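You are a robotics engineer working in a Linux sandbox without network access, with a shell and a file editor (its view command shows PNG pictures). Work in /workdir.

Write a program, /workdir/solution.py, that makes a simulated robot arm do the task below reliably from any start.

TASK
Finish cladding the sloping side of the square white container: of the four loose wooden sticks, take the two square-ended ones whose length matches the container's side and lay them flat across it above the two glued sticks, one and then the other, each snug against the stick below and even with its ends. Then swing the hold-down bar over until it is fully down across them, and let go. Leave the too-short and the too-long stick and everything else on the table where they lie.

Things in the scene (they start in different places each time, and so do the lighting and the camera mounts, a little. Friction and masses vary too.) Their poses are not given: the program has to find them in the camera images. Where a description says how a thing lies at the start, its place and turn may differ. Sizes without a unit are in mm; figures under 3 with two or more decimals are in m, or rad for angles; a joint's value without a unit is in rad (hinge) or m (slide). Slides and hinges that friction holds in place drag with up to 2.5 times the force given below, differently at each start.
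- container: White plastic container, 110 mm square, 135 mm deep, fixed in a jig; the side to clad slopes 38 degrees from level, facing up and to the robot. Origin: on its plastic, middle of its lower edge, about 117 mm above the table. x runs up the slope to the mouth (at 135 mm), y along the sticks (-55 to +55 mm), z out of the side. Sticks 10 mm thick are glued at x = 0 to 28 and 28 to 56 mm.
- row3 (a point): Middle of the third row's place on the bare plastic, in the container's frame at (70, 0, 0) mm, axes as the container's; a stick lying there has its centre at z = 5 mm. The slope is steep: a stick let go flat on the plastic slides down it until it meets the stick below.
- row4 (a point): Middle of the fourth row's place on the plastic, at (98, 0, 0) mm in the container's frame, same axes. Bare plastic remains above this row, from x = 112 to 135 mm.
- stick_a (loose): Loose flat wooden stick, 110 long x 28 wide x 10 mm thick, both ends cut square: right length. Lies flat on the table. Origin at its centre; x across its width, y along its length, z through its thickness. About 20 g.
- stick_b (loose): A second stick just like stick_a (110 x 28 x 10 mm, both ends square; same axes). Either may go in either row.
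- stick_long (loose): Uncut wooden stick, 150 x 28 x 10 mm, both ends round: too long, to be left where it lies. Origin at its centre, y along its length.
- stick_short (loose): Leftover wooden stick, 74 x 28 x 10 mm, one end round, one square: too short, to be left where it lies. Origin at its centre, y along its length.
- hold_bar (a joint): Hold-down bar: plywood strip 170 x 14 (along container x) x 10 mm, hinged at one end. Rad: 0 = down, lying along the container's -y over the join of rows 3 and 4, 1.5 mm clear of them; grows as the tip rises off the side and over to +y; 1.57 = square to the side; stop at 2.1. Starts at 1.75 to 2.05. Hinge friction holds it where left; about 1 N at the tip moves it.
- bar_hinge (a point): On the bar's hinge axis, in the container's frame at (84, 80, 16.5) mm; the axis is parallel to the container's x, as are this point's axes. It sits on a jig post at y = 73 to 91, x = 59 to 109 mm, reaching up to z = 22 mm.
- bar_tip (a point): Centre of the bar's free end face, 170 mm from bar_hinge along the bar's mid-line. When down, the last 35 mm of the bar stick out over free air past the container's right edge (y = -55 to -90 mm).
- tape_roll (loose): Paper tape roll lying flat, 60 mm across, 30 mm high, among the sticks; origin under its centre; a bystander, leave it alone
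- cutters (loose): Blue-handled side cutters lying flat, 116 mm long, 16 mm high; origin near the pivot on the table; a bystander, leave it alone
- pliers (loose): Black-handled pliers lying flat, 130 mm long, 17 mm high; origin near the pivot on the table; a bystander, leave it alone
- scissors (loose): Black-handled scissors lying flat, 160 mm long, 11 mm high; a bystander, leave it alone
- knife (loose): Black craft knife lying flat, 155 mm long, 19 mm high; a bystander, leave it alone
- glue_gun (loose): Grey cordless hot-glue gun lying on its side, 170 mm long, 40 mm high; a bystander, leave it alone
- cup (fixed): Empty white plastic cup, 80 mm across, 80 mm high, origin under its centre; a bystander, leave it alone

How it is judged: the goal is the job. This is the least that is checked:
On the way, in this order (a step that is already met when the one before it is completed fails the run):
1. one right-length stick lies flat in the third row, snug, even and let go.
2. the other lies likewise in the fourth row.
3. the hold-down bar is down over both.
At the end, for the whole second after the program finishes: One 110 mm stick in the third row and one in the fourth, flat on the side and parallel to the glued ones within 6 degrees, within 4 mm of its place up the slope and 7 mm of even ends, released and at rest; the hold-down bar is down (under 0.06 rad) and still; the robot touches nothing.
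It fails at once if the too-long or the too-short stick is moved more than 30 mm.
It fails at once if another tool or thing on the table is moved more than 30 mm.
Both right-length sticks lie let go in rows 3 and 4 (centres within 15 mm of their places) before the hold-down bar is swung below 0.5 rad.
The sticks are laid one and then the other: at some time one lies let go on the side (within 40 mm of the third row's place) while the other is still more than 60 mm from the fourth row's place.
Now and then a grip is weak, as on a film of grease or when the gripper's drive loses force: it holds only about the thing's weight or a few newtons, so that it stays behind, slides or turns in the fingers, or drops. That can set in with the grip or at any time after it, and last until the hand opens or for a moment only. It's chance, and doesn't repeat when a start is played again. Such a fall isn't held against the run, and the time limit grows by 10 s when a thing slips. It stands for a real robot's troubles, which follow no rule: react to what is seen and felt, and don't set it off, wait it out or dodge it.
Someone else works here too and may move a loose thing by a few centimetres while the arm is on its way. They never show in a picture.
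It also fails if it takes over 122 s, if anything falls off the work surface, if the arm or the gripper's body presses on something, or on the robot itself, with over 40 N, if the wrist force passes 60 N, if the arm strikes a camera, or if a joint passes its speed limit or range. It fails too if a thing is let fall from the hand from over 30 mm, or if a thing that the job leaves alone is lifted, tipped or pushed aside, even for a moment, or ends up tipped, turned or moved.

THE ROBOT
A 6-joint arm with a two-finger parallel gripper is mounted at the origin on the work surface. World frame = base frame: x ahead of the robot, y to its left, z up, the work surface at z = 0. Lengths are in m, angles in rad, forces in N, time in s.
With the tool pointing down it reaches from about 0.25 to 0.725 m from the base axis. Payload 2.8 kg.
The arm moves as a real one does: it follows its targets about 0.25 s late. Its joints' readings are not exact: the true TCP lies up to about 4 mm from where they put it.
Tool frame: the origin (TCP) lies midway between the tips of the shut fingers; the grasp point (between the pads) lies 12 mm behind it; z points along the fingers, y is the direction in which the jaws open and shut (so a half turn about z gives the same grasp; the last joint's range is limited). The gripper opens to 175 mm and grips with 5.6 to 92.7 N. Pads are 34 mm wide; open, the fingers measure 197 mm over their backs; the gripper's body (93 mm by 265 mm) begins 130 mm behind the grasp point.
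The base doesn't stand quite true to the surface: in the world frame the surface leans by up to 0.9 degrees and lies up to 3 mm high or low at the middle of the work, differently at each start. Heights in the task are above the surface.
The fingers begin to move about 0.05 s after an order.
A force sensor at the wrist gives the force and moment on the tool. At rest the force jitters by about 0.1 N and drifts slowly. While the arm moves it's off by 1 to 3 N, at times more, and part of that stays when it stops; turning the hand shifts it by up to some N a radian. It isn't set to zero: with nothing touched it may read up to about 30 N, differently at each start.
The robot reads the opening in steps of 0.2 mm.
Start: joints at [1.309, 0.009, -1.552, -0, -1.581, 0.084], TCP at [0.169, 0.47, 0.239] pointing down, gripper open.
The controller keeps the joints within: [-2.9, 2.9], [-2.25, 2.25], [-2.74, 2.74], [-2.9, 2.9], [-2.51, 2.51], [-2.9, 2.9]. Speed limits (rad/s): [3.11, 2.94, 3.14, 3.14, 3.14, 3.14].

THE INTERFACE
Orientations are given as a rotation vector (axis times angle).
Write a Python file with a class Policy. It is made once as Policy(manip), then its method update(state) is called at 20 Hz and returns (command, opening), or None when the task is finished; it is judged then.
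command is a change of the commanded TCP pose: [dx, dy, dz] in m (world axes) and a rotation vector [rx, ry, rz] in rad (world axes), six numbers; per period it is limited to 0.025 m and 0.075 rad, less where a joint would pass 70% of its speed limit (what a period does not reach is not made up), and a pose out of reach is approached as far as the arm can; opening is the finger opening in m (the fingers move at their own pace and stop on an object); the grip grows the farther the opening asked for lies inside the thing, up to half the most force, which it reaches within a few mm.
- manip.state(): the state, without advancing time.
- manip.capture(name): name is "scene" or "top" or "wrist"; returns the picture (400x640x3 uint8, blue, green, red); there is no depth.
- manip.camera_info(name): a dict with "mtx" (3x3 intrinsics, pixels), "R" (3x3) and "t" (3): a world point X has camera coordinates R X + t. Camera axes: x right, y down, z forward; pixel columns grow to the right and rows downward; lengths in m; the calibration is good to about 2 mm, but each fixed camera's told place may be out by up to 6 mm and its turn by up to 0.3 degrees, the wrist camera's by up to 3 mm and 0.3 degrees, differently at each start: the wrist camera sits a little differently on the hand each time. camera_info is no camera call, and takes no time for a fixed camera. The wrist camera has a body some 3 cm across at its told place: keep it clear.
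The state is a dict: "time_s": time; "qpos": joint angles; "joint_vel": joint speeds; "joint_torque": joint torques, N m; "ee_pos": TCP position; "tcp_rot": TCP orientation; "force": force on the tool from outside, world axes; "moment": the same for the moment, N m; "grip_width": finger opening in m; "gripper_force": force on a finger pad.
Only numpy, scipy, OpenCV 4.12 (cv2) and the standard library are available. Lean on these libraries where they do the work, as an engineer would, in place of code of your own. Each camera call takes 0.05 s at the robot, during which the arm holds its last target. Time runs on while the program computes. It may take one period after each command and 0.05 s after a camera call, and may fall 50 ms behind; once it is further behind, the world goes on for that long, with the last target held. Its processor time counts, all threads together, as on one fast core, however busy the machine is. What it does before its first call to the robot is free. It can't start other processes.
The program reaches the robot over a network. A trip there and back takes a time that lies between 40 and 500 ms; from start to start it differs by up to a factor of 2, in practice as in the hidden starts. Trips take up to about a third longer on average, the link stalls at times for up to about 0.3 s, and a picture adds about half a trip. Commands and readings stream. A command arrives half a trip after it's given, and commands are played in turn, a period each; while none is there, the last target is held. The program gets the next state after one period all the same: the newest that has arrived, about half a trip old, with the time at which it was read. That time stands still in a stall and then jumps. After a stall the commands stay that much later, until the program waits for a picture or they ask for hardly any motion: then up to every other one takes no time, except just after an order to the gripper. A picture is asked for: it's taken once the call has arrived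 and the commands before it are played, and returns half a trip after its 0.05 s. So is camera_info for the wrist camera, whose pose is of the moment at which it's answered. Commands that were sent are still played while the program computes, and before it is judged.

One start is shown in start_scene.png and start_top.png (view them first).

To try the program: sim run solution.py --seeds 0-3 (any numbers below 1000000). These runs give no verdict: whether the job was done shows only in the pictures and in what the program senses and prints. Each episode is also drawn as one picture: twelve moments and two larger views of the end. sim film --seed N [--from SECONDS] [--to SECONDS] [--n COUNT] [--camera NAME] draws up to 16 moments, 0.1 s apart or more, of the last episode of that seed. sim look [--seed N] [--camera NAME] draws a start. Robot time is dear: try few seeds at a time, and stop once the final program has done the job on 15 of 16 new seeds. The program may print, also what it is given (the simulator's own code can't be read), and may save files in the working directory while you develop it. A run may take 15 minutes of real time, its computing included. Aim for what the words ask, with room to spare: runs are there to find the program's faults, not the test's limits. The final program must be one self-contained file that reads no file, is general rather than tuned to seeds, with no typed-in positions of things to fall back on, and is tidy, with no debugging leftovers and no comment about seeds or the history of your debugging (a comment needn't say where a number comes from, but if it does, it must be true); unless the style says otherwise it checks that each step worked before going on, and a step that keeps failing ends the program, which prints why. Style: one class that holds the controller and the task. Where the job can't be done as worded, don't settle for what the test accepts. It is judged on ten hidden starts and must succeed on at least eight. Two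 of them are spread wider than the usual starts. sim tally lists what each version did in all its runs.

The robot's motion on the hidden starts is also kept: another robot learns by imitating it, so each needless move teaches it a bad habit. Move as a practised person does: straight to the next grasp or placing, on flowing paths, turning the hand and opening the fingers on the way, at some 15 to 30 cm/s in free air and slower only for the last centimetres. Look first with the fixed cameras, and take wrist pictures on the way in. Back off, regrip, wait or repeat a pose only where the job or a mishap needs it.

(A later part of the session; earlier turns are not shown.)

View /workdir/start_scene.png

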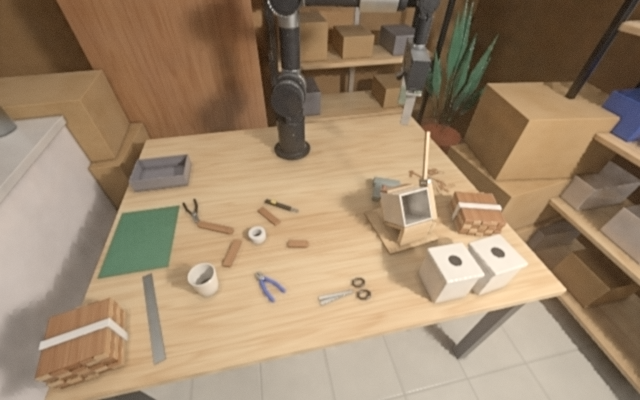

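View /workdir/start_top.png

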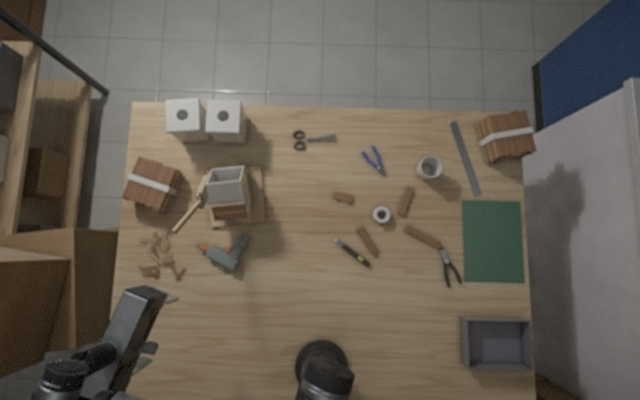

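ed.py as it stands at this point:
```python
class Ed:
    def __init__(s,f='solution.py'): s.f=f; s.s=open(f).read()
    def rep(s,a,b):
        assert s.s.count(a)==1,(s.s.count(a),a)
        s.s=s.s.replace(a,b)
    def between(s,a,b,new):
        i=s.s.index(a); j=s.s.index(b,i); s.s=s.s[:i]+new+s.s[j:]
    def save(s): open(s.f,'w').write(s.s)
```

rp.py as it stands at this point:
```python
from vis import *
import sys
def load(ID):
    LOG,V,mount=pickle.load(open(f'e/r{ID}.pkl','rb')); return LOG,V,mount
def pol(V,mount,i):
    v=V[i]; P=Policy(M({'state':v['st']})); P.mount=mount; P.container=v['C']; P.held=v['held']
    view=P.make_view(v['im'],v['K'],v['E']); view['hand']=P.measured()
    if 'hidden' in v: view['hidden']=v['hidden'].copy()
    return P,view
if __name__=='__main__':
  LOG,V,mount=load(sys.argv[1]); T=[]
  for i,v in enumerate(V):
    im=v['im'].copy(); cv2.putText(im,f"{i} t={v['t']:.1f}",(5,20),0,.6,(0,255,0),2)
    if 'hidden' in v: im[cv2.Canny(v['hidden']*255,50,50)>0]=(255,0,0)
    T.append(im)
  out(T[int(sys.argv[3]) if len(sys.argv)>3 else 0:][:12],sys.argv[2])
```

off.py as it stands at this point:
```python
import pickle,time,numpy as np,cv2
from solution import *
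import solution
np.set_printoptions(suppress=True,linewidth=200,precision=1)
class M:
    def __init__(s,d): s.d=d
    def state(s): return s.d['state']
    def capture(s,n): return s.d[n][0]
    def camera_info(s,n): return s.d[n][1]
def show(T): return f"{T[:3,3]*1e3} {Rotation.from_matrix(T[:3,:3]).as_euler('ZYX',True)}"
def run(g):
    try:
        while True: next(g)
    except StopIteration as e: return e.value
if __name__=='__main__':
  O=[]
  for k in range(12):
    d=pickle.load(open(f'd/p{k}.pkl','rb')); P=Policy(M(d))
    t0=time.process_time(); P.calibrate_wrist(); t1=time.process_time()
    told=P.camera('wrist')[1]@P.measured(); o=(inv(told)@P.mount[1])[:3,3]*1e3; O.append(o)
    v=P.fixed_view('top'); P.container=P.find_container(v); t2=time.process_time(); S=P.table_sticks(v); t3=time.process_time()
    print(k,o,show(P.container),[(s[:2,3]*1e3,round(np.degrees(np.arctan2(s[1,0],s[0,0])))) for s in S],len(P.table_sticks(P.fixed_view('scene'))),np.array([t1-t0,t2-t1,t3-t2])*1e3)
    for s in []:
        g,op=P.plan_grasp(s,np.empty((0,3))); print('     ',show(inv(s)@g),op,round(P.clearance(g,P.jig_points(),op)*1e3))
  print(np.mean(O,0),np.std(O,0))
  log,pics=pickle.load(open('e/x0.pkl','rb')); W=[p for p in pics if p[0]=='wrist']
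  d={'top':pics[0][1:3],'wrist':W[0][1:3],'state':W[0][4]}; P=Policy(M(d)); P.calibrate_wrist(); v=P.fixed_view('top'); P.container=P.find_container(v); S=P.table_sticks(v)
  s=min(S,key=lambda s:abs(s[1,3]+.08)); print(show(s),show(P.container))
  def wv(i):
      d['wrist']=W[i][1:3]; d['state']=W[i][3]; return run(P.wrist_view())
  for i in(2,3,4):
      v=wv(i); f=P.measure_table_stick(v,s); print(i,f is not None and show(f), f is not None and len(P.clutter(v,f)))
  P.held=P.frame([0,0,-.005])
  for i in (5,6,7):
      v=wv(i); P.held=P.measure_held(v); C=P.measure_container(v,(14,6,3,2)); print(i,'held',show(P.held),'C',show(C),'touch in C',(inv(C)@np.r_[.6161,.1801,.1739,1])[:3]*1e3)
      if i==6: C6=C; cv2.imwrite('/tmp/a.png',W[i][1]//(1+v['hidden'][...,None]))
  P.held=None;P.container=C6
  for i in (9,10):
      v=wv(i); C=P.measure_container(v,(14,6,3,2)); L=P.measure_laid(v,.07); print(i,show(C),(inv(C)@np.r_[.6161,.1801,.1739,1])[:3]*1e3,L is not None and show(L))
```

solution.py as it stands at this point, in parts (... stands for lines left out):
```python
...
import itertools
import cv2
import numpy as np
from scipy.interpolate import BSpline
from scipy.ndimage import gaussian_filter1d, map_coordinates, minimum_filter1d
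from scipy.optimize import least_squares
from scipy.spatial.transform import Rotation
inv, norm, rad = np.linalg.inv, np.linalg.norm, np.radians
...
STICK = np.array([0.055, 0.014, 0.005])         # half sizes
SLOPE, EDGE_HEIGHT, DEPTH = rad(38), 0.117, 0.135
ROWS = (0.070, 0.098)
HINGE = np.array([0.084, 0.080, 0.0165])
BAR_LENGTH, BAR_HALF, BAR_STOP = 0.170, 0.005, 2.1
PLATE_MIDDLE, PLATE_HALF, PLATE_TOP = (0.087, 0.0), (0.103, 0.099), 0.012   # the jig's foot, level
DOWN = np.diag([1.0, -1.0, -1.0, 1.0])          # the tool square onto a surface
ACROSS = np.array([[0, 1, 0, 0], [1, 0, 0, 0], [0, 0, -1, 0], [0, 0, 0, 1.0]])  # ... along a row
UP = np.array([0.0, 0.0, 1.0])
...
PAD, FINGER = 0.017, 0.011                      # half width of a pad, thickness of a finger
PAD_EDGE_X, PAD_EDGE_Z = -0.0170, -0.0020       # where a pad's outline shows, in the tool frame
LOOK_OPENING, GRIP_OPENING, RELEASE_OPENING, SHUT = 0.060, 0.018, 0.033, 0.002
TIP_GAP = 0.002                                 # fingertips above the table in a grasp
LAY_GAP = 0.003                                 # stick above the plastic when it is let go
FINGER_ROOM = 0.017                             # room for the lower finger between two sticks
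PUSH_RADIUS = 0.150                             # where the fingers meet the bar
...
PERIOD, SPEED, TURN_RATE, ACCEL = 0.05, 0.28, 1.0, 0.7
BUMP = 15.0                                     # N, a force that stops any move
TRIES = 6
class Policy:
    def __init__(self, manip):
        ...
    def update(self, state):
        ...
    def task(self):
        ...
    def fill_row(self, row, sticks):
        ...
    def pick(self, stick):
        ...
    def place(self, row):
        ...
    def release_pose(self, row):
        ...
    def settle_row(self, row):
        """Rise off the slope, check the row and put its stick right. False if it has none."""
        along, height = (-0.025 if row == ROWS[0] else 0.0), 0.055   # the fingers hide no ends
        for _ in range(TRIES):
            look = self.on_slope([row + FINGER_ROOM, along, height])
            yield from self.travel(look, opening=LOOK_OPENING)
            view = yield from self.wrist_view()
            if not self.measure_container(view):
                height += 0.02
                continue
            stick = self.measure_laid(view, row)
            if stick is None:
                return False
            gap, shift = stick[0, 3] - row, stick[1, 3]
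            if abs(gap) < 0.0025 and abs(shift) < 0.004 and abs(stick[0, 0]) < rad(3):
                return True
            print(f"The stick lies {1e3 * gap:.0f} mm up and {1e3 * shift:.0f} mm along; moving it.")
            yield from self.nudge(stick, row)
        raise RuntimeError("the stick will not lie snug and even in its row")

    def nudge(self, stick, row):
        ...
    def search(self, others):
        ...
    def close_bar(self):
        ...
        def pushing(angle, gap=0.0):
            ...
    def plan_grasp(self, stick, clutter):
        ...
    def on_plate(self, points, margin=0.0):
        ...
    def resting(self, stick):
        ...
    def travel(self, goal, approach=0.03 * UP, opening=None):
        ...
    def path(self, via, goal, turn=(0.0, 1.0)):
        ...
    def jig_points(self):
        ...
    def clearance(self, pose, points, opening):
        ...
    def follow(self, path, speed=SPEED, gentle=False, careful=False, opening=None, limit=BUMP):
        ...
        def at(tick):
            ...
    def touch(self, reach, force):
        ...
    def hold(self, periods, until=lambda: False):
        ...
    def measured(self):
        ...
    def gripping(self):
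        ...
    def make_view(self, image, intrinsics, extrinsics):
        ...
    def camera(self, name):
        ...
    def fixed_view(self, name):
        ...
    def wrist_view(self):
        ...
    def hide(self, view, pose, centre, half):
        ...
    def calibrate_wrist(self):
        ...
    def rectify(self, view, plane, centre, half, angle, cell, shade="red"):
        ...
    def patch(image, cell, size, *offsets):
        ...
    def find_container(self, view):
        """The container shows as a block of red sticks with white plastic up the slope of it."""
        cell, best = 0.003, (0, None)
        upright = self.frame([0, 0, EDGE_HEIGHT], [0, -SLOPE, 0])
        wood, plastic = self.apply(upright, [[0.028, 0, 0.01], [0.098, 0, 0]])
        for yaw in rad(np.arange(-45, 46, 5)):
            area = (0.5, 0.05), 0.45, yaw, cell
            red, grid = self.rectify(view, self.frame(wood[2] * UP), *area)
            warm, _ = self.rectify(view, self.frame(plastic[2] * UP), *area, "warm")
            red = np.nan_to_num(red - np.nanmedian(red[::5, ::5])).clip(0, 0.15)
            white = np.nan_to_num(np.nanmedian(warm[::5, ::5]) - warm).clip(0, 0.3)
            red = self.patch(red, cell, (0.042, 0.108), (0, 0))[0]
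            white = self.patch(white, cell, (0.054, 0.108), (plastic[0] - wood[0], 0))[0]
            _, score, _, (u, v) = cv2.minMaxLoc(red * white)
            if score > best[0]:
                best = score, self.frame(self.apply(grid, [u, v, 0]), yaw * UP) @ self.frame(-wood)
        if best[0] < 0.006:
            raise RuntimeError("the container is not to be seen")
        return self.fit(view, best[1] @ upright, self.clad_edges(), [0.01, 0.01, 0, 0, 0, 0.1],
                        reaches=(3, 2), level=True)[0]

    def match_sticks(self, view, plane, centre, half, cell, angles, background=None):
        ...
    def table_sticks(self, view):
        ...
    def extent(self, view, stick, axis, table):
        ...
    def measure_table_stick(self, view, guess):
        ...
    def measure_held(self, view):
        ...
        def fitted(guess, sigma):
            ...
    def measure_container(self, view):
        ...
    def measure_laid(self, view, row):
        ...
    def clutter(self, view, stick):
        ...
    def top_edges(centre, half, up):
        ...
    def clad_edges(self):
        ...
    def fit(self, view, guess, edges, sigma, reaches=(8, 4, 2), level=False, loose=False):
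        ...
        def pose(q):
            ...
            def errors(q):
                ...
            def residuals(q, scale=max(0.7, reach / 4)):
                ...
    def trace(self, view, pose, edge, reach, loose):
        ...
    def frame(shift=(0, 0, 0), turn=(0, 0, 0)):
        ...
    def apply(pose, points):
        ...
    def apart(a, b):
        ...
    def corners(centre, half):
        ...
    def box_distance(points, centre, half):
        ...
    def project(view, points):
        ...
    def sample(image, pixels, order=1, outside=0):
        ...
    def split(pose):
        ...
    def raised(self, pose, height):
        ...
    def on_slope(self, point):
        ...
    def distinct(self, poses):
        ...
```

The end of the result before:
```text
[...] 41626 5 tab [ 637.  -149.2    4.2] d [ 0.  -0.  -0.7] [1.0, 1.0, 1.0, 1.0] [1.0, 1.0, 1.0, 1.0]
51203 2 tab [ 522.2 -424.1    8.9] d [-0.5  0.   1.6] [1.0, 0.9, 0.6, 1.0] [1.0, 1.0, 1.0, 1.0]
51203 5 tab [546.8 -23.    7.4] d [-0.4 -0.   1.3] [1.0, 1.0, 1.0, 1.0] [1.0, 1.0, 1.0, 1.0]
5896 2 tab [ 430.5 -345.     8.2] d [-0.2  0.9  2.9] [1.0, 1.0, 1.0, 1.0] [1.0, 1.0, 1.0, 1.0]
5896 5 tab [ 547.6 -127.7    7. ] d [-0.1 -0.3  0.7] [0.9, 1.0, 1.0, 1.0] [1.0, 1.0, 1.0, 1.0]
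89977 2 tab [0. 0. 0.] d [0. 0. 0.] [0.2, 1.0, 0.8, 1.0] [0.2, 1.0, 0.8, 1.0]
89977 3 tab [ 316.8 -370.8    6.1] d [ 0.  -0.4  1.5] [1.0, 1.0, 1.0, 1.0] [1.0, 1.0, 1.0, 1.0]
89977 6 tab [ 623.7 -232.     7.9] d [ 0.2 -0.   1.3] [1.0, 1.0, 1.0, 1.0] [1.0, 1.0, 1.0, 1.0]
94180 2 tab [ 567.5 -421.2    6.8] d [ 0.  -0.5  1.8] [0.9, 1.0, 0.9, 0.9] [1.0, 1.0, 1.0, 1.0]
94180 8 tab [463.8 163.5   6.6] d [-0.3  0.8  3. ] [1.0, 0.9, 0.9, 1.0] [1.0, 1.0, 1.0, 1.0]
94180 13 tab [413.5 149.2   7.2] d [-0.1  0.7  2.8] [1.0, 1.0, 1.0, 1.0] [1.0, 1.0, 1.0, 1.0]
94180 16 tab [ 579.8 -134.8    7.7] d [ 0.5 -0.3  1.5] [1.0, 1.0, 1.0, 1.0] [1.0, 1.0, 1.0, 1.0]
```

```bash
cd /workdir; python3 - <<'E'
from ed import Ed
e=Ed()
e.between('''            if abs(gap) < 0.0025''','''            yield from self.nudge''','''            print(f"Row {3 + ROWS.index(row)}: the stick lies {1e3 * gap:+.1f} mm up the slope and "
                  f"{1e3 * shift:+.1f} mm along from its place.")
            if abs(gap) < 0.0025 and abs(shift) < 0.004 and abs(stick[0, 0]) < rad(3):
                return True
''')
e.save()
E
cat -n solution.py; awk 'length>104' solution.py | wc -l
```

```text
     1	"""Lay two sticks on the container's sloping side and swing the hold-down bar over them.
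     2	
     3	The top camera finds the container and the sticks. The wrist camera, calibrated on the finger
     4	pads, measures each of them again from close by. Poses are 4x4 matrices. A stick's frame is laid
     5	out like the tool's: x along its length, y across it, z into whatever it lies on.
     6	"""
     7	import itertools
     8	
     9	import cv2
    10	import numpy as np
    11	from scipy.interpolate import BSpline
    12	from scipy.ndimage import gaussian_filter1d, map_coordinates, minimum_filter1d
    13	from scipy.optimize import least_squares
    14	from scipy.spatial.transform import Rotation
    15	
    16	inv, norm, rad = np.linalg.inv, np.linalg.norm, np.radians
    17	
    18	# The things (m, rad); places on the container are in its frame.
    19	STICK = np.array([0.055, 0.014, 0.005])         # half sizes
    20	SLOPE, EDGE_HEIGHT, DEPTH = rad(38), 0.117, 0.135
    21	ROWS = (0.070, 0.098)
    22	HINGE = np.array([0.084, 0.080, 0.0165])
    23	BAR_LENGTH, BAR_HALF, BAR_STOP = 0.170, 0.005, 2.1
    24	PLATE_MIDDLE, PLATE_HALF, PLATE_TOP = (0.087, 0.0), (0.103, 0.099), 0.012   # the jig's foot, level
    25	DOWN = np.diag([1.0, -1.0, -1.0, 1.0])          # the tool square onto a surface
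    26	ACROSS = np.array([[0, 1, 0, 0], [1, 0, 0, 0], [0, 0, -1, 0], [0, 0, 0, 1.0]])  # ... along a row
    27	UP = np.array([0.0, 0.0, 1.0])
    28	
    29	# The hand.
    30	PAD, FINGER = 0.017, 0.011                      # half width of a pad, thickness of a finger
    31	PAD_EDGE_X, PAD_EDGE_Z = -0.0170, -0.0020       # where a pad's outline shows, in the tool frame
    32	LOOK_OPENING, GRIP_OPENING, RELEASE_OPENING, SHUT = 0.060, 0.018, 0.033, 0.002
    33	TIP_GAP = 0.002                                 # fingertips above the table in a grasp
    34	LAY_GAP = 0.003                                 # stick above the plastic when it is let go
    35	FINGER_ROOM = 0.017                             # room for the lower finger between two sticks
    36	PUSH_RADIUS = 0.150                             # where the fingers meet the bar
    37	
    38	# Motion.
    39	PERIOD, SPEED, TURN_RATE, ACCEL = 0.05, 0.28, 1.0, 0.7
    40	BUMP = 15.0                                     # N, a force that stops any move
    41	TRIES = 6
    42	
    43	
    44	class Policy:
    45	    def __init__(self, manip):
    46	        self.manip = manip
    47	        self.state = manip.state()
    48	        self.pose = self.measured()             # the commanded pose
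    49	        self.opening = self.state["grip_width"]
    50	        self.mount = None                       # wrist camera: (intrinsics, camera from tool)
    51	        self.container = None
    52	        self.held = None                        # the gripped stick, in the tool frame
    53	        self.script = self.task()
    54	
    55	    def update(self, state):
    56	        self.state = state
    57	        try:
    58	            pose = next(self.script)
    59	        except StopIteration:
    60	            return None
    61	        except RuntimeError as why:
    62	            print("Giving up:", why)
    63	            return None
    64	        turn = Rotation.from_matrix(pose[:3, :3] @ self.pose[:3, :3].T).as_rotvec()
    65	        command = np.r_[pose[:3, 3] - self.pose[:3, 3], turn]
    66	        self.pose = pose
    67	        return command, self.opening
    68	
    69	    # ------------------------------------------------------------------ the task
    70	
    71	    def task(self):
    72	        top = self.fixed_view("top")
    73	        self.calibrate_wrist()
    74	        self.container = self.find_container(top)
    75	        sticks = self.table_sticks(top)
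    76	        if len(sticks) < 2:
    77	            sticks = self.distinct(sticks + self.table_sticks(self.fixed_view("scene")))
    78	        if len(sticks) < 2:
    79	            raise RuntimeError("two sticks of the right length are not to be seen")
    80	        sticks = sorted(sticks[:2], key=lambda s: self.apart(s, self.pose)
    81	                        - self.apart(s, self.container))
    82	        self.opening = LOOK_OPENING
    83	        for row in ROWS:
    84	            yield from self.fill_row(row, sticks)
    85	        yield from self.close_bar()
    86	        print("Both sticks are laid and the bar is down.")
    87	
    88	    def fill_row(self, row, sticks):
    89	        """Bring the first of the loose sticks into a row, fetching it again if it gets away."""
    90	        stick = sticks.pop(0)
    91	        for _ in range(TRIES):
    92	            stick = yield from self.pick(stick)
    93	            if self.held is not None:
    94	                yield from self.place(row)
    95	                if self.apart(self.measured(), self.on_slope([row, 0, 0])) < 0.16:
    96	                    if (yield from self.settle_row(row)):
    97	                        return
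    98	            if stick is None or self.apart(self.measured(), stick) > 0.1:
    99	                print("The stick is not where it should be; looking for it.")
   100	                stick = yield from self.search(sticks)
   101	        raise RuntimeError(f"no stick came to lie in its row in {TRIES} tries")
   102	
   103	    def pick(self, stick):
   104	        """Look at a stick from just above and grip it. Returns where it was seen, if it was."""
   105	        grasp, _ = self.plan_grasp(stick, np.empty((0, 3)))
   106	        for back, height in ((0.025, 0.050), (0.075, 0.100)):
   107	            hover = self.raised(grasp @ self.frame([-back, 0, 0]), height)
   108	            yield from self.travel(hover, (0.12 - height) * UP, LOOK_OPENING)
   109	            view = yield from self.wrist_view()
   110	            seen = self.measure_table_stick(view, stick)
   111	            if seen is not None:
   112	                break
   113	        else:
   114	            return None
   115	        grasp, opening = self.plan_grasp(seen, self.clutter(view, seen))
   116	        if self.clearance(grasp, self.jig_points(), opening) < 0.002:
   117	            raise RuntimeError("the stick lies too close to the jig for the hand")
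   118	        self.opening = opening
   119	        above = [self.raised(grasp, h)[:3, 3] for h in (0.045, 0.025)]
   120	        if (yield from self.follow(self.path(above, grasp, (0, 0.6)), 0.15, gentle=True)):
   121	            yield from self.hold(5)
   122	            self.opening = GRIP_OPENING
   123	            yield from self.hold(30, lambda: self.state["grip_width"] < 2 * STICK[1] + 0.001)
   124	            if self.gripping():
   125	                held = inv(grasp) @ seen
   126	                self.held = self.frame(held[:3, 3] * [1, 0, 1], [0, np.arcsin(held[0, 2]), 0])
   127	                return seen
   128	            self.opening = opening
   129	            yield from self.hold(4)
   130	        print("The fingers did not get hold of the stick.")
   131	        return seen
   132	
   133	    def place(self, row):
   134	        """Carry the stick over and let it go just up the slope of its row, so that it slides home."""
   135	        aside = -self.container[:3, 1]
   136	        for height in (0.040, 0.085):
   137	            hover = self.frame(0.018 * aside + height * UP) @ self.release_pose(row)
   138	            yield from self.travel(hover, 0.06 * aside + 0.015 * UP)
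   139	            if self.gripping():
   140	                view = yield from self.wrist_view()
   141	            if not self.gripping():
   142	                self.held, self.opening = None, RELEASE_OPENING
   143	                return
   144	            self.held = self.measure_held(view)
   145	            if self.measure_container(view):
   146	                break
   147	        else:
   148	            raise RuntimeError("the wrist camera cannot make out the glued sticks")
   149	        release = self.release_pose(row)
   150	        above = [self.raised(release, h)[:3, 3] for h in (0.030, 0.015)]
   151	        yield from self.follow(self.path(above, release, (0, 0.6)), 0.1, gentle=True)
   152	        yield from self.hold(5)
   153	        self.held, self.opening = None, RELEASE_OPENING
   154	        yield from self.hold(30, lambda: self.state["grip_width"] > RELEASE_OPENING - 0.002)
   155	
   156	    def release_pose(self, row):
   157	        """The hand's pose that holds the stick flat over the plastic, even with the rows below."""
   158	        lean = np.arcsin(self.held[2, 0])
   159	        tilt = lean - np.clip(lean, rad(-30), rad(8))       # the hand must not lean into the bar
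   160	        height = LAY_GAP + STICK[2] + STICK[0] * abs(np.sin(tilt))
   161	        stick = self.frame([row + FINGER_ROOM, 0, height]) @ ACROSS @ self.frame(turn=[0, -tilt, 0])
   162	        hand = stick @ inv(self.held)
   163	        tips = self.apply(hand, self.corners(np.zeros(3), [PAD, 0.03, 0]))
   164	        hand[2, 3] += max(0.0, LAY_GAP - tips[:, 2].min())
   165	        return self.container @ hand
   166	
   167	    def settle_row(self, row):
   168	        """Rise off the slope, check the row and put its stick right. False if it has none."""
   169	        along, height = (-0.025 if row == ROWS[0] else 0.0), 0.055   # the fingers hide no ends
   170	        for _ in range(TRIES):
   171	            look = self.on_slope([row + FINGER_ROOM, along, height])
   172	            yield from self.travel(look, opening=LOOK_OPENING)
   173	            view = yield from self.wrist_view()
   174	            if not self.measure_container(view):
   175	                height += 0.02
   176	                continue
   177	            stick = self.measure_laid(view, row)
   178	            if stick is None:
   179	                return False
   180	            gap, shift = stick[0, 3] - row, stick[1, 3]
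   181	            print(f"Row {3 + ROWS.index(row)}: the stick lies {1e3 * gap:+.1f} mm up the slope and "
   182	                  f"{1e3 * shift:+.1f} mm along from its place.")
   183	            if abs(gap) < 0.0025 and abs(shift) < 0.004 and abs(stick[0, 0]) < rad(3):
   184	                return True
   185	            yield from self.nudge(stick, row)
   186	        raise RuntimeError("the stick will not lie snug and even in its row")
   187	
   188	    def nudge(self, stick, row):
   189	        """Move a stick that lies on the slope into its row with the shut fingers."""
   190	        x, y = stick[:2, 3]
   191	        self.opening, gap = SHUT, 0.003
   192	        if x < row - 0.0025:            # it rides on the row below: push it up off the step
   193	            edge, level = STICK[1] + FINGER, 2 * STICK[2] + gap
   194	            start = np.array([x - edge - 0.012, np.clip(y, -0.04, 0.02), level])
   195	            end = np.array([row - edge + 0.003, start[1], level])
   196	        elif y < -0.0035:               # it juts out on the free side: push on its end
   197	            start = np.array([x + 0.003, y - STICK[0] - PAD - 0.008, gap])
   198	            end = np.array([row + 0.003, -STICK[0] - PAD, gap])
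   199	        else:                           # the hinge post is in the way of a push: draw it along
   200	            start = np.array([x + 0.002, min(y, 0.02), 2 * STICK[2] + gap])
   201	            end = None
   202	        above = self.apply(self.container, [start + 0.04 * UP, start + 0.02 * UP])
   203	        yield from self.follow(self.path(above, self.on_slope(start)), 0.15, gentle=True)
   204	        if end is None:
   205	            if not (yield from self.touch(0.006, 2.0)):
   206	                return
   207	            felt = (inv(self.container) @ self.measured())[2, 3]
   208	            end = np.r_[start[:2] + [row - x, -y], felt - 0.001]
   209	            yield self.on_slope([*start[:2], end[2]])
   210	        yield from self.follow(self.path([], self.on_slope(end)), 0.04, limit=2 * BUMP)
   211	        yield from self.hold(5)
   212	
   213	    def search(self, others):
   214	        """Find a stick that got away; the sticks in others are known to lie elsewhere."""
   215	        for attempt, name in enumerate(("top", "scene", "top", "scene")):
   216	            if attempt == 2:            # the arm may hide it
   217	                heading = np.arctan2(self.pose[1, 3], self.pose[0, 3])
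   218	                heading += 0.7 if heading < -0.2 else -0.7
   219	                yield from self.travel(self.frame(turn=heading * UP) @ self.frame([0.33, 0, 0.22]) @ DOWN)
   220	                yield from self.hold(6)
   221	            view = self.fixed_view(name)
   222	            found = self.table_sticks(view)
   223	            for other in others:
   224	                twin = min(found, key=lambda s: self.apart(s, other), default=None)
   225	                found = [s for s in found if s is not twin or self.apart(s, other) > 0.05]
   226	            if found:
   227	                return found[0]
   228	        raise RuntimeError("a stick got away and is nowhere to be seen")
   229	
   230	    def close_bar(self):
   231	        """Reach round behind the bar and push it over with the shut fingers, onto its stop."""
   232	        def pushing(angle, gap=0.0):
   233	            along = np.array([0, -np.cos(angle), np.sin(angle)])
   234	            face = np.array([0, np.sin(angle), np.cos(angle)])
   235	            return HINGE + PUSH_RADIUS * along + (BAR_HALF + gap) * face + [0, PAD, 0]
   236	
   237	        behind = pushing(BAR_STOP, 0.022)
   238	        arc = [pushing(a, 0.002) for a in np.linspace(BAR_STOP - 0.1, 0.1, 14)]
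   239	        for _ in range(3):
   240	            self.opening = SHUT
   241	            here = (inv(self.container) @ self.pose)[:3, 3]
   242	            beside = HINGE[0] + 0.045
   243	            via = [[beside, here[1] + 0.03, here[2] + 0.04], [beside, 0.12, behind[2] - 0.01],
   244	                   [beside, behind[1] + 0.01, behind[2] - 0.005], behind + [0, 0.012, 0], behind]
   245	            path = self.path(self.apply(self.container, via + arc), self.on_slope(pushing(0, 0.001)))
   246	            down = (yield from self.follow(path, 0.2, gentle=True)) \
   247	                and (yield from self.touch(0.005, 3.5))
   248	            yield from self.follow(self.path([], self.pose @ self.frame([0, 0, -0.05])))
   249	            if down:
   250	                yield from self.hold(4)
   251	                return
   252	            print("The bar's stop was not felt where it should be.")
   253	        raise RuntimeError("the hold-down bar will not go down")
   254	
   255	    # ------------------------------------------------------------------ planning
   256	
   257	    def plan_grasp(self, stick, clutter):
   258	        """The plainest grip across a stick that clears the jig and the clutter: (pose, opening)."""
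   259	        solid = self.jig_points()
   260	        table = stick[2, 3] - self.resting(stick)[2, 3]
< truncated lines 261-582 >
...pose in sorted(matches, key=lambda m: -m[0])])
   583	
   584	    def table_sticks(self, view):
   585	        """Right-length sticks on the table, within reach and not beyond the container."""
   586	        plane = self.frame(2 * STICK[2] * UP)
   587	        clear = dict(view, hidden=view["hidden"].copy())
   588	        self.hide(clear, self.container, [DEPTH / 2, 0, 0], [DEPTH / 2 + 0.006, 0.062, 0.012])
   589	        sticks = []
   590	        for stick in self.match_sticks(clear, plane, (0.45, -0.1), 0.48, 0.003, rad(np.arange(0, 180, 6))):
   591	            if 0.22 < norm(stick[:2, 3]) < 0.8 and stick[1, 3] < self.container[1, 3] + 0.15:
   592	                table = np.nanmedian(self.rectify(clear, plane, stick[:2, 3], 0.08, 0, 0.004)[0])
   593	                (low, high), (left, right) = (self.extent(view, stick, axis, table) for axis in (0, 1))
   594	                if abs(high - low - 2 * STICK[0]) < 0.013 and 0.022 < right - left < 0.07:
   595	                    sticks.append(self.resting(stick @ self.frame([(low + high) / 2, 0, 0])))
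   596	        return sticks
   597	
   598	    def extent(self, view, stick, axis, table):
   599	        """Where the redness falls to half, either way from a stick's middle along one of its axes."""
   600	        places, band = np.arange(-0.12, 0.1201, 0.001), np.linspace(-0.006, 0.006, 5)
   601	        points = places[:, None, None] * np.eye(3)[axis] + band[:, None] * np.eye(3)[1 - axis]
   602	        red = self.sample(view["red"], self.project(view, self.apply(stick, points - STICK * UP)))
   603	        red, inside = red.mean(axis=1) - table, abs(places) < 0.6 * STICK[axis]
   604	        outside = places[red < max(0.55 * np.median(red[inside]), 0.03)]
   605	        return outside[outside < 0].max(initial=-0.12), outside[outside > 0].min(initial=0.12)
   606	
   607	    def measure_table_stick(self, view, guess):
   608	        plane = self.frame((guess[2, 3] + STICK[2]) * UP)
   609	        found = self.match_sticks(view, plane, guess[:2, 3], 0.16, 0.002, rad(np.arange(0, 180, 5)))
   610	        for stick in sorted(found, key=lambda s: self.apart(s, guess)):
   611	            stick, seen = self.fit(view, self.resting(stick), self.top_edges(np.zeros(3), STICK, -1),
   612	                                   [5e-3, 5e-3, 5e-3, 0.005, 0.008, 0.1], loose=True)
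   613	            if min(seen[:2]) > 0.3 and sum(seen[2:]) > 0.9 and self.apart(stick, guess) < 0.09 \
   614	                    and self.apart(stick, self.resting(stick)) < 0.02:
   615	                return stick
   616	        return None
   617	
   618	    def measure_held(self, view):
   619	        """Where the stick sits in the hand: it may have slid or turned between the pads."""
   620	        hand, edges = view["hand"], self.top_edges(np.zeros(3), STICK, -1)
   621	
   622	        def fitted(guess, sigma):
   623	            stick, seen = self.fit(view, guess, edges, sigma, reaches=(4, 2, 2), loose=True)
   624	            far_end = self.project(view, self.apply(stick, [[-STICK[0] - 0.002, 0, -STICK[2]]]))
   625	            hidden = self.sample(view["hidden"], far_end, order=0, outside=1)[0]
   626	            return stick if seen[1] > 0.4 and (seen[0] > 0.4 or hidden) else None
   627	
   628	        stick = fitted(hand @ self.held, [3e-3, 1e-3, 1e-3, 0, 0.01, 0.005])
   629	        if stick is None:
   630	            print("The stick has shifted in the fingers.")
   631	            along = np.r_[-0.060, np.linspace(-0.051, 0.051, 11), 0.060]
   632	            line = np.array([[x, y, -STICK[2]] for x in along for y in (-0.012, 0.0, 0.012)])
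   633	            weights = np.repeat(np.r_[-0.3, np.ones(11) / 11, -0.3], 3)
   634	            poses = [hand @ self.frame(turn=[0, turn, 0]) @ self.frame([slide, 0, 0]) @ self.held
   635	                     for turn in rad(np.arange(-40, 41, 4)) for slide in np.arange(-0.03, 0.031, 0.003)]
   636	            pixels = self.project(view, np.array([self.apply(pose, line) for pose in poses]))
   637	            stick = fitted(poses[int(np.argmax(self.sample(view["red"], pixels) @ weights))],
   638	                           [0.01, 1e-3, 2e-3, 0, 0.2, 0.005])
   639	        if stick is None:
   640	            stick = hand @ self.held
   641	        self.hide(view, stick, np.zeros(3), STICK)
   642	        return inv(hand) @ stick
   643	
   644	    def measure_container(self, view):
   645	        """Update the container's pose from a wrist picture. False if its edges are not found."""
   646	        edges = self.clad_edges()
   647	        rough, _ = self.fit(view, self.container, edges[:3], [0.012, 0.012, 4e-3, 0, 0, 0.05], (26, 10, 4))
   648	        pose, seen = self.fit(view, rough, edges, [6e-3, 6e-3, 3e-3, 0.008, 0.008, 0.05], (4, 2, 2))
   649	        found = min(seen[0], seen[2]) > 0.5 and seen[1] > 0.15
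   650	        if found:
   651	            self.container = pose
   652	        return found
   653	
   654	    def measure_laid(self, view, row):
   655	        """The pose, in the container's frame, of a stick in or near a row."""
   656	        plane = self.container @ self.frame(2 * STICK[2] * UP)
   657	        bare = dict(view, hidden=view["hidden"].copy())
   658	        below = row - STICK[1] - 0.006
   659	        self.hide(bare, plane, [below / 2, 0, 0], [below / 2 + 0.002, 0.06, 0])
   660	        glued = self.apply(plane, [[x, y, 0] for x in (0.01, 0.02, 0.04) for y in (0.02, 0.04)])
   661	        wood = np.median(self.sample(view["red"], self.project(view, glued)))
   662	        found = self.match_sticks(bare, plane, (row, -0.015), 0.14, 0.002,
   663	                                  rad(np.arange(60, 121, 5)), background=wood - 0.10)
   664	        for stick in found:
   665	            facing = lambda edge: plane[:3, :2].T @ stick[:3, :3] @ edge[2]
   666	            edges = self.top_edges(np.zeros(3), STICK, -1)
   667	            upper = max(edges, key=lambda edge: facing(edge)[0])
   668	            far, near = sorted(edges[:2], key=lambda edge: facing(edge)[1])
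   669	            # The far end counts twice: the near one shows its end face and its shadow.
   670	            fitted, seen = self.fit(view, stick, [upper, near, far, far], [5e-3, 5e-3, 0, 0, 0, 0.1], (9, 4, 2))
   671	            if seen[0] > 0.3 and max(seen[1:]) > 0.3:
   672	                return inv(self.container) @ fitted
   673	        return None
   674	
   675	    def clutter(self, view, stick):
   676	        """Points round a stick where something other than the table shows."""
   677	        red, grid = self.rectify(view, stick @ DOWN, (0, 0), 0.08, 0, 0.0015)
   678	        warm, _ = self.rectify(view, stick @ DOWN, (0, 0), 0.08, 0, 0.0015, "warm")
   679	        odd = (abs(red - np.nanmedian(red)) > 0.07) | (warm < np.nanmedian(warm) - 0.2)
   680	        v, u = np.nonzero(cv2.morphologyEx(odd.astype(np.uint8), cv2.MORPH_OPEN, np.ones((3, 3))))
   681	        points = self.apply(grid, np.c_[u, v, 0 * u])
   682	        return points[abs(self.apply(inv(stick), points)[:, 1]) > STICK[1] + 0.005]
   683	
   684	    # ------------------------------------------------------------------ edge fitting
   685	
   686	    @staticmethod
   687	    def top_edges(centre, half, up):
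   688	        """Edges of a wooden box's top face as (start, end, outward, map), in the order -x, +x, -y, +y."""
   689	        edges = []
   690	        for axis, side in itertools.product((0, 1), (-1, 1)):
   691	            outward, along = side * np.eye(3)[axis], (np.eye(3) * half)[1 - axis]
   692	            middle = centre + (outward + up * UP) * half
   693	            edges.append((middle - along, middle + along, outward, "red"))
   694	        return edges
   695	
   696	    def clad_edges(self):
   697	        """The foot and the ends of the glued sticks, and the rim of the container's mouth."""
   698	        half = np.array([2 * STICK[1], STICK[0], STICK[2]])
   699	        foot, _, *ends = self.top_edges(half * [1, 0, 1], half, 1)
   700	        rim = np.array([DEPTH, 0.05, 0]), np.array([DEPTH, -0.05, 0]), [-1, 0, 0], "warm"
   701	        return [foot, *ends, rim]
   702	
   703	    def fit(self, view, guess, edges, sigma, reaches=(8, 4, 2), level=False, loose=False):
   704	        """Fit a pose to edges across which a map falls off; also the share found of each edge.
   705	
   706	        sigma is the doubt in the guess (shift, then turn) along its own axes, or along the
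   707	        world's if level is set; zero holds that part fixed.
   708	        """
   709	        sigma = np.array(sigma, float)
   710	        free = sigma > 0
   711	        axes = self.frame(guess[:3, 3]) if level else guess
   712	        rest = inv(axes) @ guess
   713	
   714	        def pose(q):
   715	            full = np.zeros(6)
   716	            full[free] = q * sigma[free]
   717	            return axes @ self.frame(full[:3], full[3:]) @ rest
   718	
   719	        q = np.zeros(free.sum())
   720	        for reach in reaches:
   721	            marks = [self.trace(view, pose(q), edge, reach, loose) for edge in edges]
   722	            points, normals, pixels, good = (np.concatenate(part) for part in zip(*marks))
   723	
   724	            def errors(q):
   725	                at = self.project(view, self.apply(pose(q), points))
   726	                return ((at - pixels) * normals).sum(axis=1) * good
   727	
   728	            def residuals(q, scale=max(0.7, reach / 4)):
   729	                e = errors(q) / scale
   730	                return np.r_[np.sign(e) * scale * np.sqrt(np.log1p(e * e)), 1.5 * q]
   731	
   732	            q = least_squares(residuals, q, max_nfev=12, xtol=1e-3).x
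   733	        hits = good & (abs(errors(q)) < 1.8)
   734	        return pose(q), [h.mean() for h in np.split(hits, len(edges))]
   735	
   736	    def trace(self, view, pose, edge, reach, loose):
   737	        """Find an edge at points along it, within reach pixels of where it is expected.
   738	
   739	        A loose stick's edge is placed by hue, as the light on its bevel is different every time.
   740	        """
   741	        start, end, outward, shade = edge
   742	        points = start + np.linspace(0.1, 0.9, 16)[:, None] * (end - start)
   743	        pixels = self.project(view, self.apply(pose, points))
   744	        along = (pixels[-1] - pixels[0]) / norm(pixels[-1] - pixels[0])
   745	        normal = np.array([along[1], -along[0]])
   746	        beyond = self.project(view, self.apply(pose, points[0] + 0.002 * np.asarray(outward)))
   747	        normal *= np.sign((beyond - pixels[0]) @ normal)
   748	        offsets = np.arange(-reach - 3, reach + 3.1, 0.25)
   749	        lines = pixels[:, None] + offsets[:, None] * normal
   750	        profile = lambda image: sum(self.sample(image, lines + k * along) for k in (-1, 0, 1)) / 3
   751	        hidden = self.sample(view["hidden"], lines, order=0, outside=1)
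   752	        colour = np.stack([profile(view["colour"][..., c]) for c in range(3)], axis=-1)
   753	        falling = lambda values: -4 * gaussian_filter1d(values, 3, order=1)
   754	        level = profile(view[shade])
   755	        fall = falling(level)
   756	        if loose:               # deep shadow next to a stick is as red as the stick, but darker
   757	            on_stick = np.roll(level, 10, axis=1) > np.percentile(level, 85, axis=1)[:, None] - 0.04
   758	            fall += 0.2 * on_stick * (falling(np.log(colour.sum(axis=-1) + 10)) - 0.05).clip(0)
   759	        fall[(minimum_filter1d(1 - hidden, 9) == 0) | (abs(offsets) > reach)] = 0
   760	        rows, peak = np.arange(len(points)), fall.argmax(axis=1).clip(12, len(offsets) - 13)
   761	        # The maps are not linear in a pixel's mix of two colours; these measures are.
   762	        if loose:
   763	            slope = falling((level - level[rows, peak + 11][:, None]) * colour[..., 1])
   764	        else:
   765	            step = colour[rows, peak + 9] - colour[rows, peak - 9]
   766	            slope = (np.gradient(colour, axis=1) * step[:, None]).sum(axis=-1)
   767	        weight = slope.clip(0) ** 2 * (abs(offsets - offsets[peak][:, None]) <= (2.5 if loose else 1.75))
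   768	        place = (weight @ offsets) / (weight.sum(axis=1) + 1e-9)
   769	        return (points, np.tile(normal, (len(points), 1)), pixels + place[:, None] * normal,
   770	                fall[rows, peak] > 0.010)
   771	
   772	    # ------------------------------------------------------------------ geometry
   773	
   774	    @staticmethod
   775	    def frame(shift=(0, 0, 0), turn=(0, 0, 0)):
   776	        pose = np.eye(4)
   777	        pose[:3, :3], pose[:3, 3] = cv2.Rodrigues(np.array(turn, float))[0], shift
   778	        return pose
   779	
   780	    @staticmethod
   781	    def apply(pose, points):
   782	        return np.asarray(points) @ pose[:3, :3].T + pose[:3, 3]
   783	
   784	    @staticmethod
   785	    def apart(a, b):
   786	        return norm(a[:3, 3] - b[:3, 3])
   787	
   788	    @staticmethod
   789	    def corners(centre, half):
   790	        return centre + np.array(list(itertools.product((-1, 1), repeat=3))) * half
   791	
   792	    @staticmethod
   793	    def box_distance(points, centre, half):
   794	        """Distance from a box to the nearest of some points; negative if one lies inside."""
   795	        over = abs(points - centre) - half
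   796	        return (norm(over.clip(0), axis=1) + over.max(axis=1).clip(None, 0)).min(initial=1.0)
   797	
   798	    @staticmethod
   799	    def project(view, points):
   800	        rays = points @ view["projection"][:, :3].T + view["projection"][:, 3]
   801	        return rays[..., :2] / rays[..., 2:]
   802	
   803	    @staticmethod
   804	    def sample(image, pixels, order=1, outside=0):
   805	        return map_coordinates(image, [pixels[..., 1], pixels[..., 0]], order=order, cval=outside)
   806	
   807	    @staticmethod
   808	    def split(pose):
   809	        """A hand pose as (yaw, tilt vector), with the yaw on the branch the last joint can reach."""
   810	        axis = np.cross(-UP, pose[:3, 2])
   811	        tilt = axis * np.arctan2(norm(axis), -pose[2, 2]) / (norm(axis) + 1e-12)
   812	        x = Rotation.from_rotvec(-tilt).apply(pose[:3, 0])
   813	        heading = np.arctan2(pose[1, 3], pose[0, 3])
   814	        return heading + (np.arctan2(x[1], x[0]) - heading + np.pi) % (2 * np.pi) - np.pi, tilt
   815	
   816	    def raised(self, pose, height):
   817	        return self.frame(height * UP) @ pose
   818	
   819	    def on_slope(self, point):
   820	        return self.container @ self.frame(point) @ ACROSS
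   821	
   822	    def distinct(self, poses):
   823	        kept = []
   824	        for pose in poses:
   825	            if all(self.apart(pose, other) > 0.026 for other in kept):
   826	                kept.append(pose)
   827	        return kept
9
```

```bash
cd /workdir; python3 - <<'E'
from ed import Ed
e=Ed()
e.rep('''        for back, height in ((0.025, 0.050), (0.075, 0.100)):''','''        for back, height in ((0.025, 0.050), (0.075, 0.100)):     # the second view is clear of the fingers''')
e.rep('''            yield from self.travel(hover, (0.12 - height) * UP, LOOK_OPENING)
''','''            if not (yield from self.travel(hover, (0.12 - height) * UP, LOOK_OPENING)):
                continue
''')
e.between("            yield from self.travel(hover, 0.06 * aside","        release = self.release_pose(row)",'''            view = None
            if (yield from self.travel(hover, 0.06 * aside + 0.015 * UP)):
                view = yield from self.wrist_view()
            if not self.gripping():
                self.held, self.opening = None, RELEASE_OPENING
                return
            if view is not None:
                self.held = self.measure_held(view)
                if self.measure_container(view):
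                    break
        else:
            raise RuntimeError("the wrist camera gets no view of the glued sticks")
''')
e.between("        red, grid = self.rectify(view, stick @ DOWN","        v, u = np.nonzero",'''        (red, grid), (warm, _), (dark, _) = (self.rectify(view, stick @ DOWN, (0, 0), 0.08, 0, 0.0015, shade)
                                             for shade in ("red", "warm", "dark"))
        red, warm = red - np.nanmedian(red), warm - np.nanmedian(warm)
        unshaded = dark < np.nanmedian(dark[red > 0.04]) + 0.3
        odd = (red > 0.05) & unshaded | (red < -0.07) | (warm < -0.2)
''')
# long lines
e.rep('''                yield from self.travel(self.frame(turn=heading * UP) @ self.frame([0.33, 0, 0.22]) @ DOWN)
''','''                drawn_in = self.frame(turn=heading * UP) @ self.frame([0.33, 0, 0.22]) @ DOWN
                yield from self.travel(drawn_in)
''')
e.rep('''        for back, height in ((0.025, 0.050), (0.075, 0.100)):     # the second view is clear of the fingers''','''        for back, height in ((0.025, 0.050), (0.075, 0.100)):   # from farther off if a finger hides it''')
e.rep('''        for stick in self.match_sticks(clear, plane, (0.45, -0.1), 0.48, 0.003, rad(np.arange(0, 180, 6))):''','''        for stick in self.match_sticks(clear, plane, *WORKSPACE, 0.003, rad(np.arange(0, 180, 6))):''')
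e.rep("area = (0.5, 0.05), 0.45, yaw, cell","area = *WORKSPACE, yaw, cell")
e.rep("# Motion.\n","# Motion.\nWORKSPACE = (0.45, 0.0), 0.54                   # middle and half side of the square that is searched\n")
e.rep("edges[:3], [0.012, 0.012, 4e-3, 0, 0, 0.05], (26, 10, 4))","edges[:3], [0.012, 0.012, 4e-3, 0, 0, 0.05],\n                            (26, 10, 4))")
e.rep("[5e-3, 5e-3, 0, 0, 0, 0.1], (9, 4, 2))","[5e-3, 5e-3, 0, 0, 0, 0.1],\n                                    (9, 4, 2))")
e.rep('''        (red, grid), (warm, _), (dark, _) = (self.rectify(view, stick @ DOWN, (0, 0), 0.08, 0, 0.0015, shade)
                                             for shade in ("red", "warm", "dark"))''','''        area = stick @ DOWN, (0, 0), 0.08, 0, 0.0015
        (red, grid), (warm, _), (dark, _) = (self.rectify(view, *area, shade)
                                             for shade in ("red", "warm", "dark"))''')
e.save()
E
awk 'length>104{print FNR": "$0}' solution.py
cat > t15.py <<'E'
from rp import *
import glob
T=[]
for f in sorted(glob.glob('e/r*.pkl')):
  ID=f[3:-4]; LOG,V,mount=load(ID)
  P,v=pol(V,mount,0); P.container=P.find_container(v); print(ID,show(P.container),len(P.table_sticks(v)))
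  for i,w in enumerate(V):
    if 'hidden' not in w: continue
    P,v=pol(V,mount,i)
    if v['hand'][2,3]<.08:
        r=P.measure_table_stick(v,P.measured()@P.frame([.025,0,.052]))
        if r is None: continue
        c=P.clutter(v,r); im=w['im'].copy()
        for q in P.project(v,c): im[int(q[1])%400,int(q[0])%640]=(0,255,0)
        T.append(im[60:320,210:470])
while len(T)%7:T.append(T[0]*0)
cv2.imwrite('/tmp/a.png',np.vstack([np.hstack(T[i:i+7]) for i in range(0,len(T),7)]))
E
python3 t15.py; python3 off.py 2>&1 | head -12 | cut -c1-190
```

View /tmp/a.png

```text
310:         return self.raised(pose, rise * STICK[0]) @ self.frame(turn=[0, rise * np.sign(borne.mean()), 0])
333:             wanted = np.minimum(*(room[i] - 0.004 + 0.08 * norm(poses[:, :3, 3] - poses[i, :3, 3], axis=1)
526:         """One of a view's maps on a square of a plane, seen from above with the rows turned by an angle."""
697:         """Edges of a wooden box's top face as (start, end, outward, map), in the order -x, +x, -y, +y."""
776:         weight = slope.clip(0) ** 2 * (abs(offsets - offsets[peak][:, None]) <= (2.5 if loose else 1.75))
110201 [435.3 270.4 117. ] [-11.5 -38.   -0. ] 2
12385 [ 826.6 -576.4  117. ] [ -4.5 -38.   -0. ] 0
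16622 [540.2 203.7 117. ] [  0. -38.   0.] 2
3102 [482.7 243.6 117. ] [-11.9 -38.   -0. ] 3
35151 [419.2 194.1 117. ] [  3.1 -38.    0. ] 2
38045 [530.3  96.4 117. ] [  1.9 -38.   -0. ] 2
41626 [481.3 100.7 117. ] [ -0.2 -38.   -0. ] 2
51203 [523.3 272.7 117. ] [-12. -38.  -0.] 2
5896 [ 827.3 -570.9  117. ] [ -3.9 -38.    0. ] 0
89977 [379.7 178.7 117. ] [  0.3 -38.    0. ] 2
94180 [568.7 117.8 117. ] [-12.7 -38.   -0. ] 2
0 [-1.2 -2.5 -0.4] [ 826.6 -576.4  117. ] [ -4.5 -38.   -0. ] [] 0 [ 23.2 106.1  97.5]
1 [-1.8  0.1 -0.7] [481.3 100.7 117. ] [ -0.2 -38.   -0. ] [(array([ 643.5, -144.7]), 42), (array([541.4, -82. ]), 174)] 2 [17.5 99.6 94.2]
2 [-2.3  0.2  0.3] [482.7 243.6 117. ] [-11.9 -38.   -0. ] [(array([ 648. , -315.9]), 36), (array([ 545.6, -331. ]), 66), (array([655.3, -84.4]), 84)] 2 [ 18.1 102.   95.8]
3 [ 0.6 -0.3  2.3] [568.7 117.8 117. ] [-12.7 -38.   -0. ] [(array([ 564.9, -418.4]), 126), (array([ 576.7, -134.3]), 138)] 2 [17.4 98.3 95.9]
4 [2.  0.4 1.2] [454.6 178.8 117. ] [ -7.6 -38.   -0. ] [(array([ 531., -357.]), 90), (array([562.8, -18.2]), 48)] 2 [ 16.5 100.2  96.8]
5 [ 0.  -0.5 -1.2] [530.3  96.4 117. ] [  1.9 -38.   -0. ] [(array([425.1, -92.9]), 168), (array([ 374.5, -264. ]), 0)] 2 [15.6 97.9 95.2]
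6 [-0.4  0.3 -2.2] [473.1 237.3 117. ] [ -3.3 -38.   -0. ] [(array([ 598.1, -139.6]), 162), (array([ 511.6, -422.6]), 108)] 2 [15.  98.6 92.1]
7 [ 0.1  1.  -0.6] [522.7 223.4 117. ] [  5.9 -38.    0. ] [(array([522., -36.]), 0), (array([ 611.7, -275.6]), 6)] 2 [14.9 90.9 95.1]
8 [-1.1 -1.4 -0.8] [523.9 233.  117. ] [ -5.6 -38.    0. ] [(array([460.2, -94. ]), 138), (array([ 610.7, -361.5]), 12)] 1 [16.8 96.4 93.5]
9 [-0.3 -1.  -0.8] [548.5 189.1 117. ] [ -7.3 -38.    0. ] [(array([ 423.6, -356.6]), 126), (array([419.1, -79.9]), 126)] 2 [ 15.8 100.5  97.4]
10 [-2.4  1.   0.9] [459.8 152.1 117. ] [-14.1 -38.   -0. ] [(array([ 578.2, -326.9]), 150), (array([ 629.9, -212.2]), 114)] 3 [16.7 96.8 95.1]
11 [-1.7 -2.5  1.4] [404.5 198.3 117. ] [-10. -38.  -0.] [(array([ 402., -283.]), 114), (array([554.9, -72.8]), 12)] 2 [15.1 96.  96. ]
```

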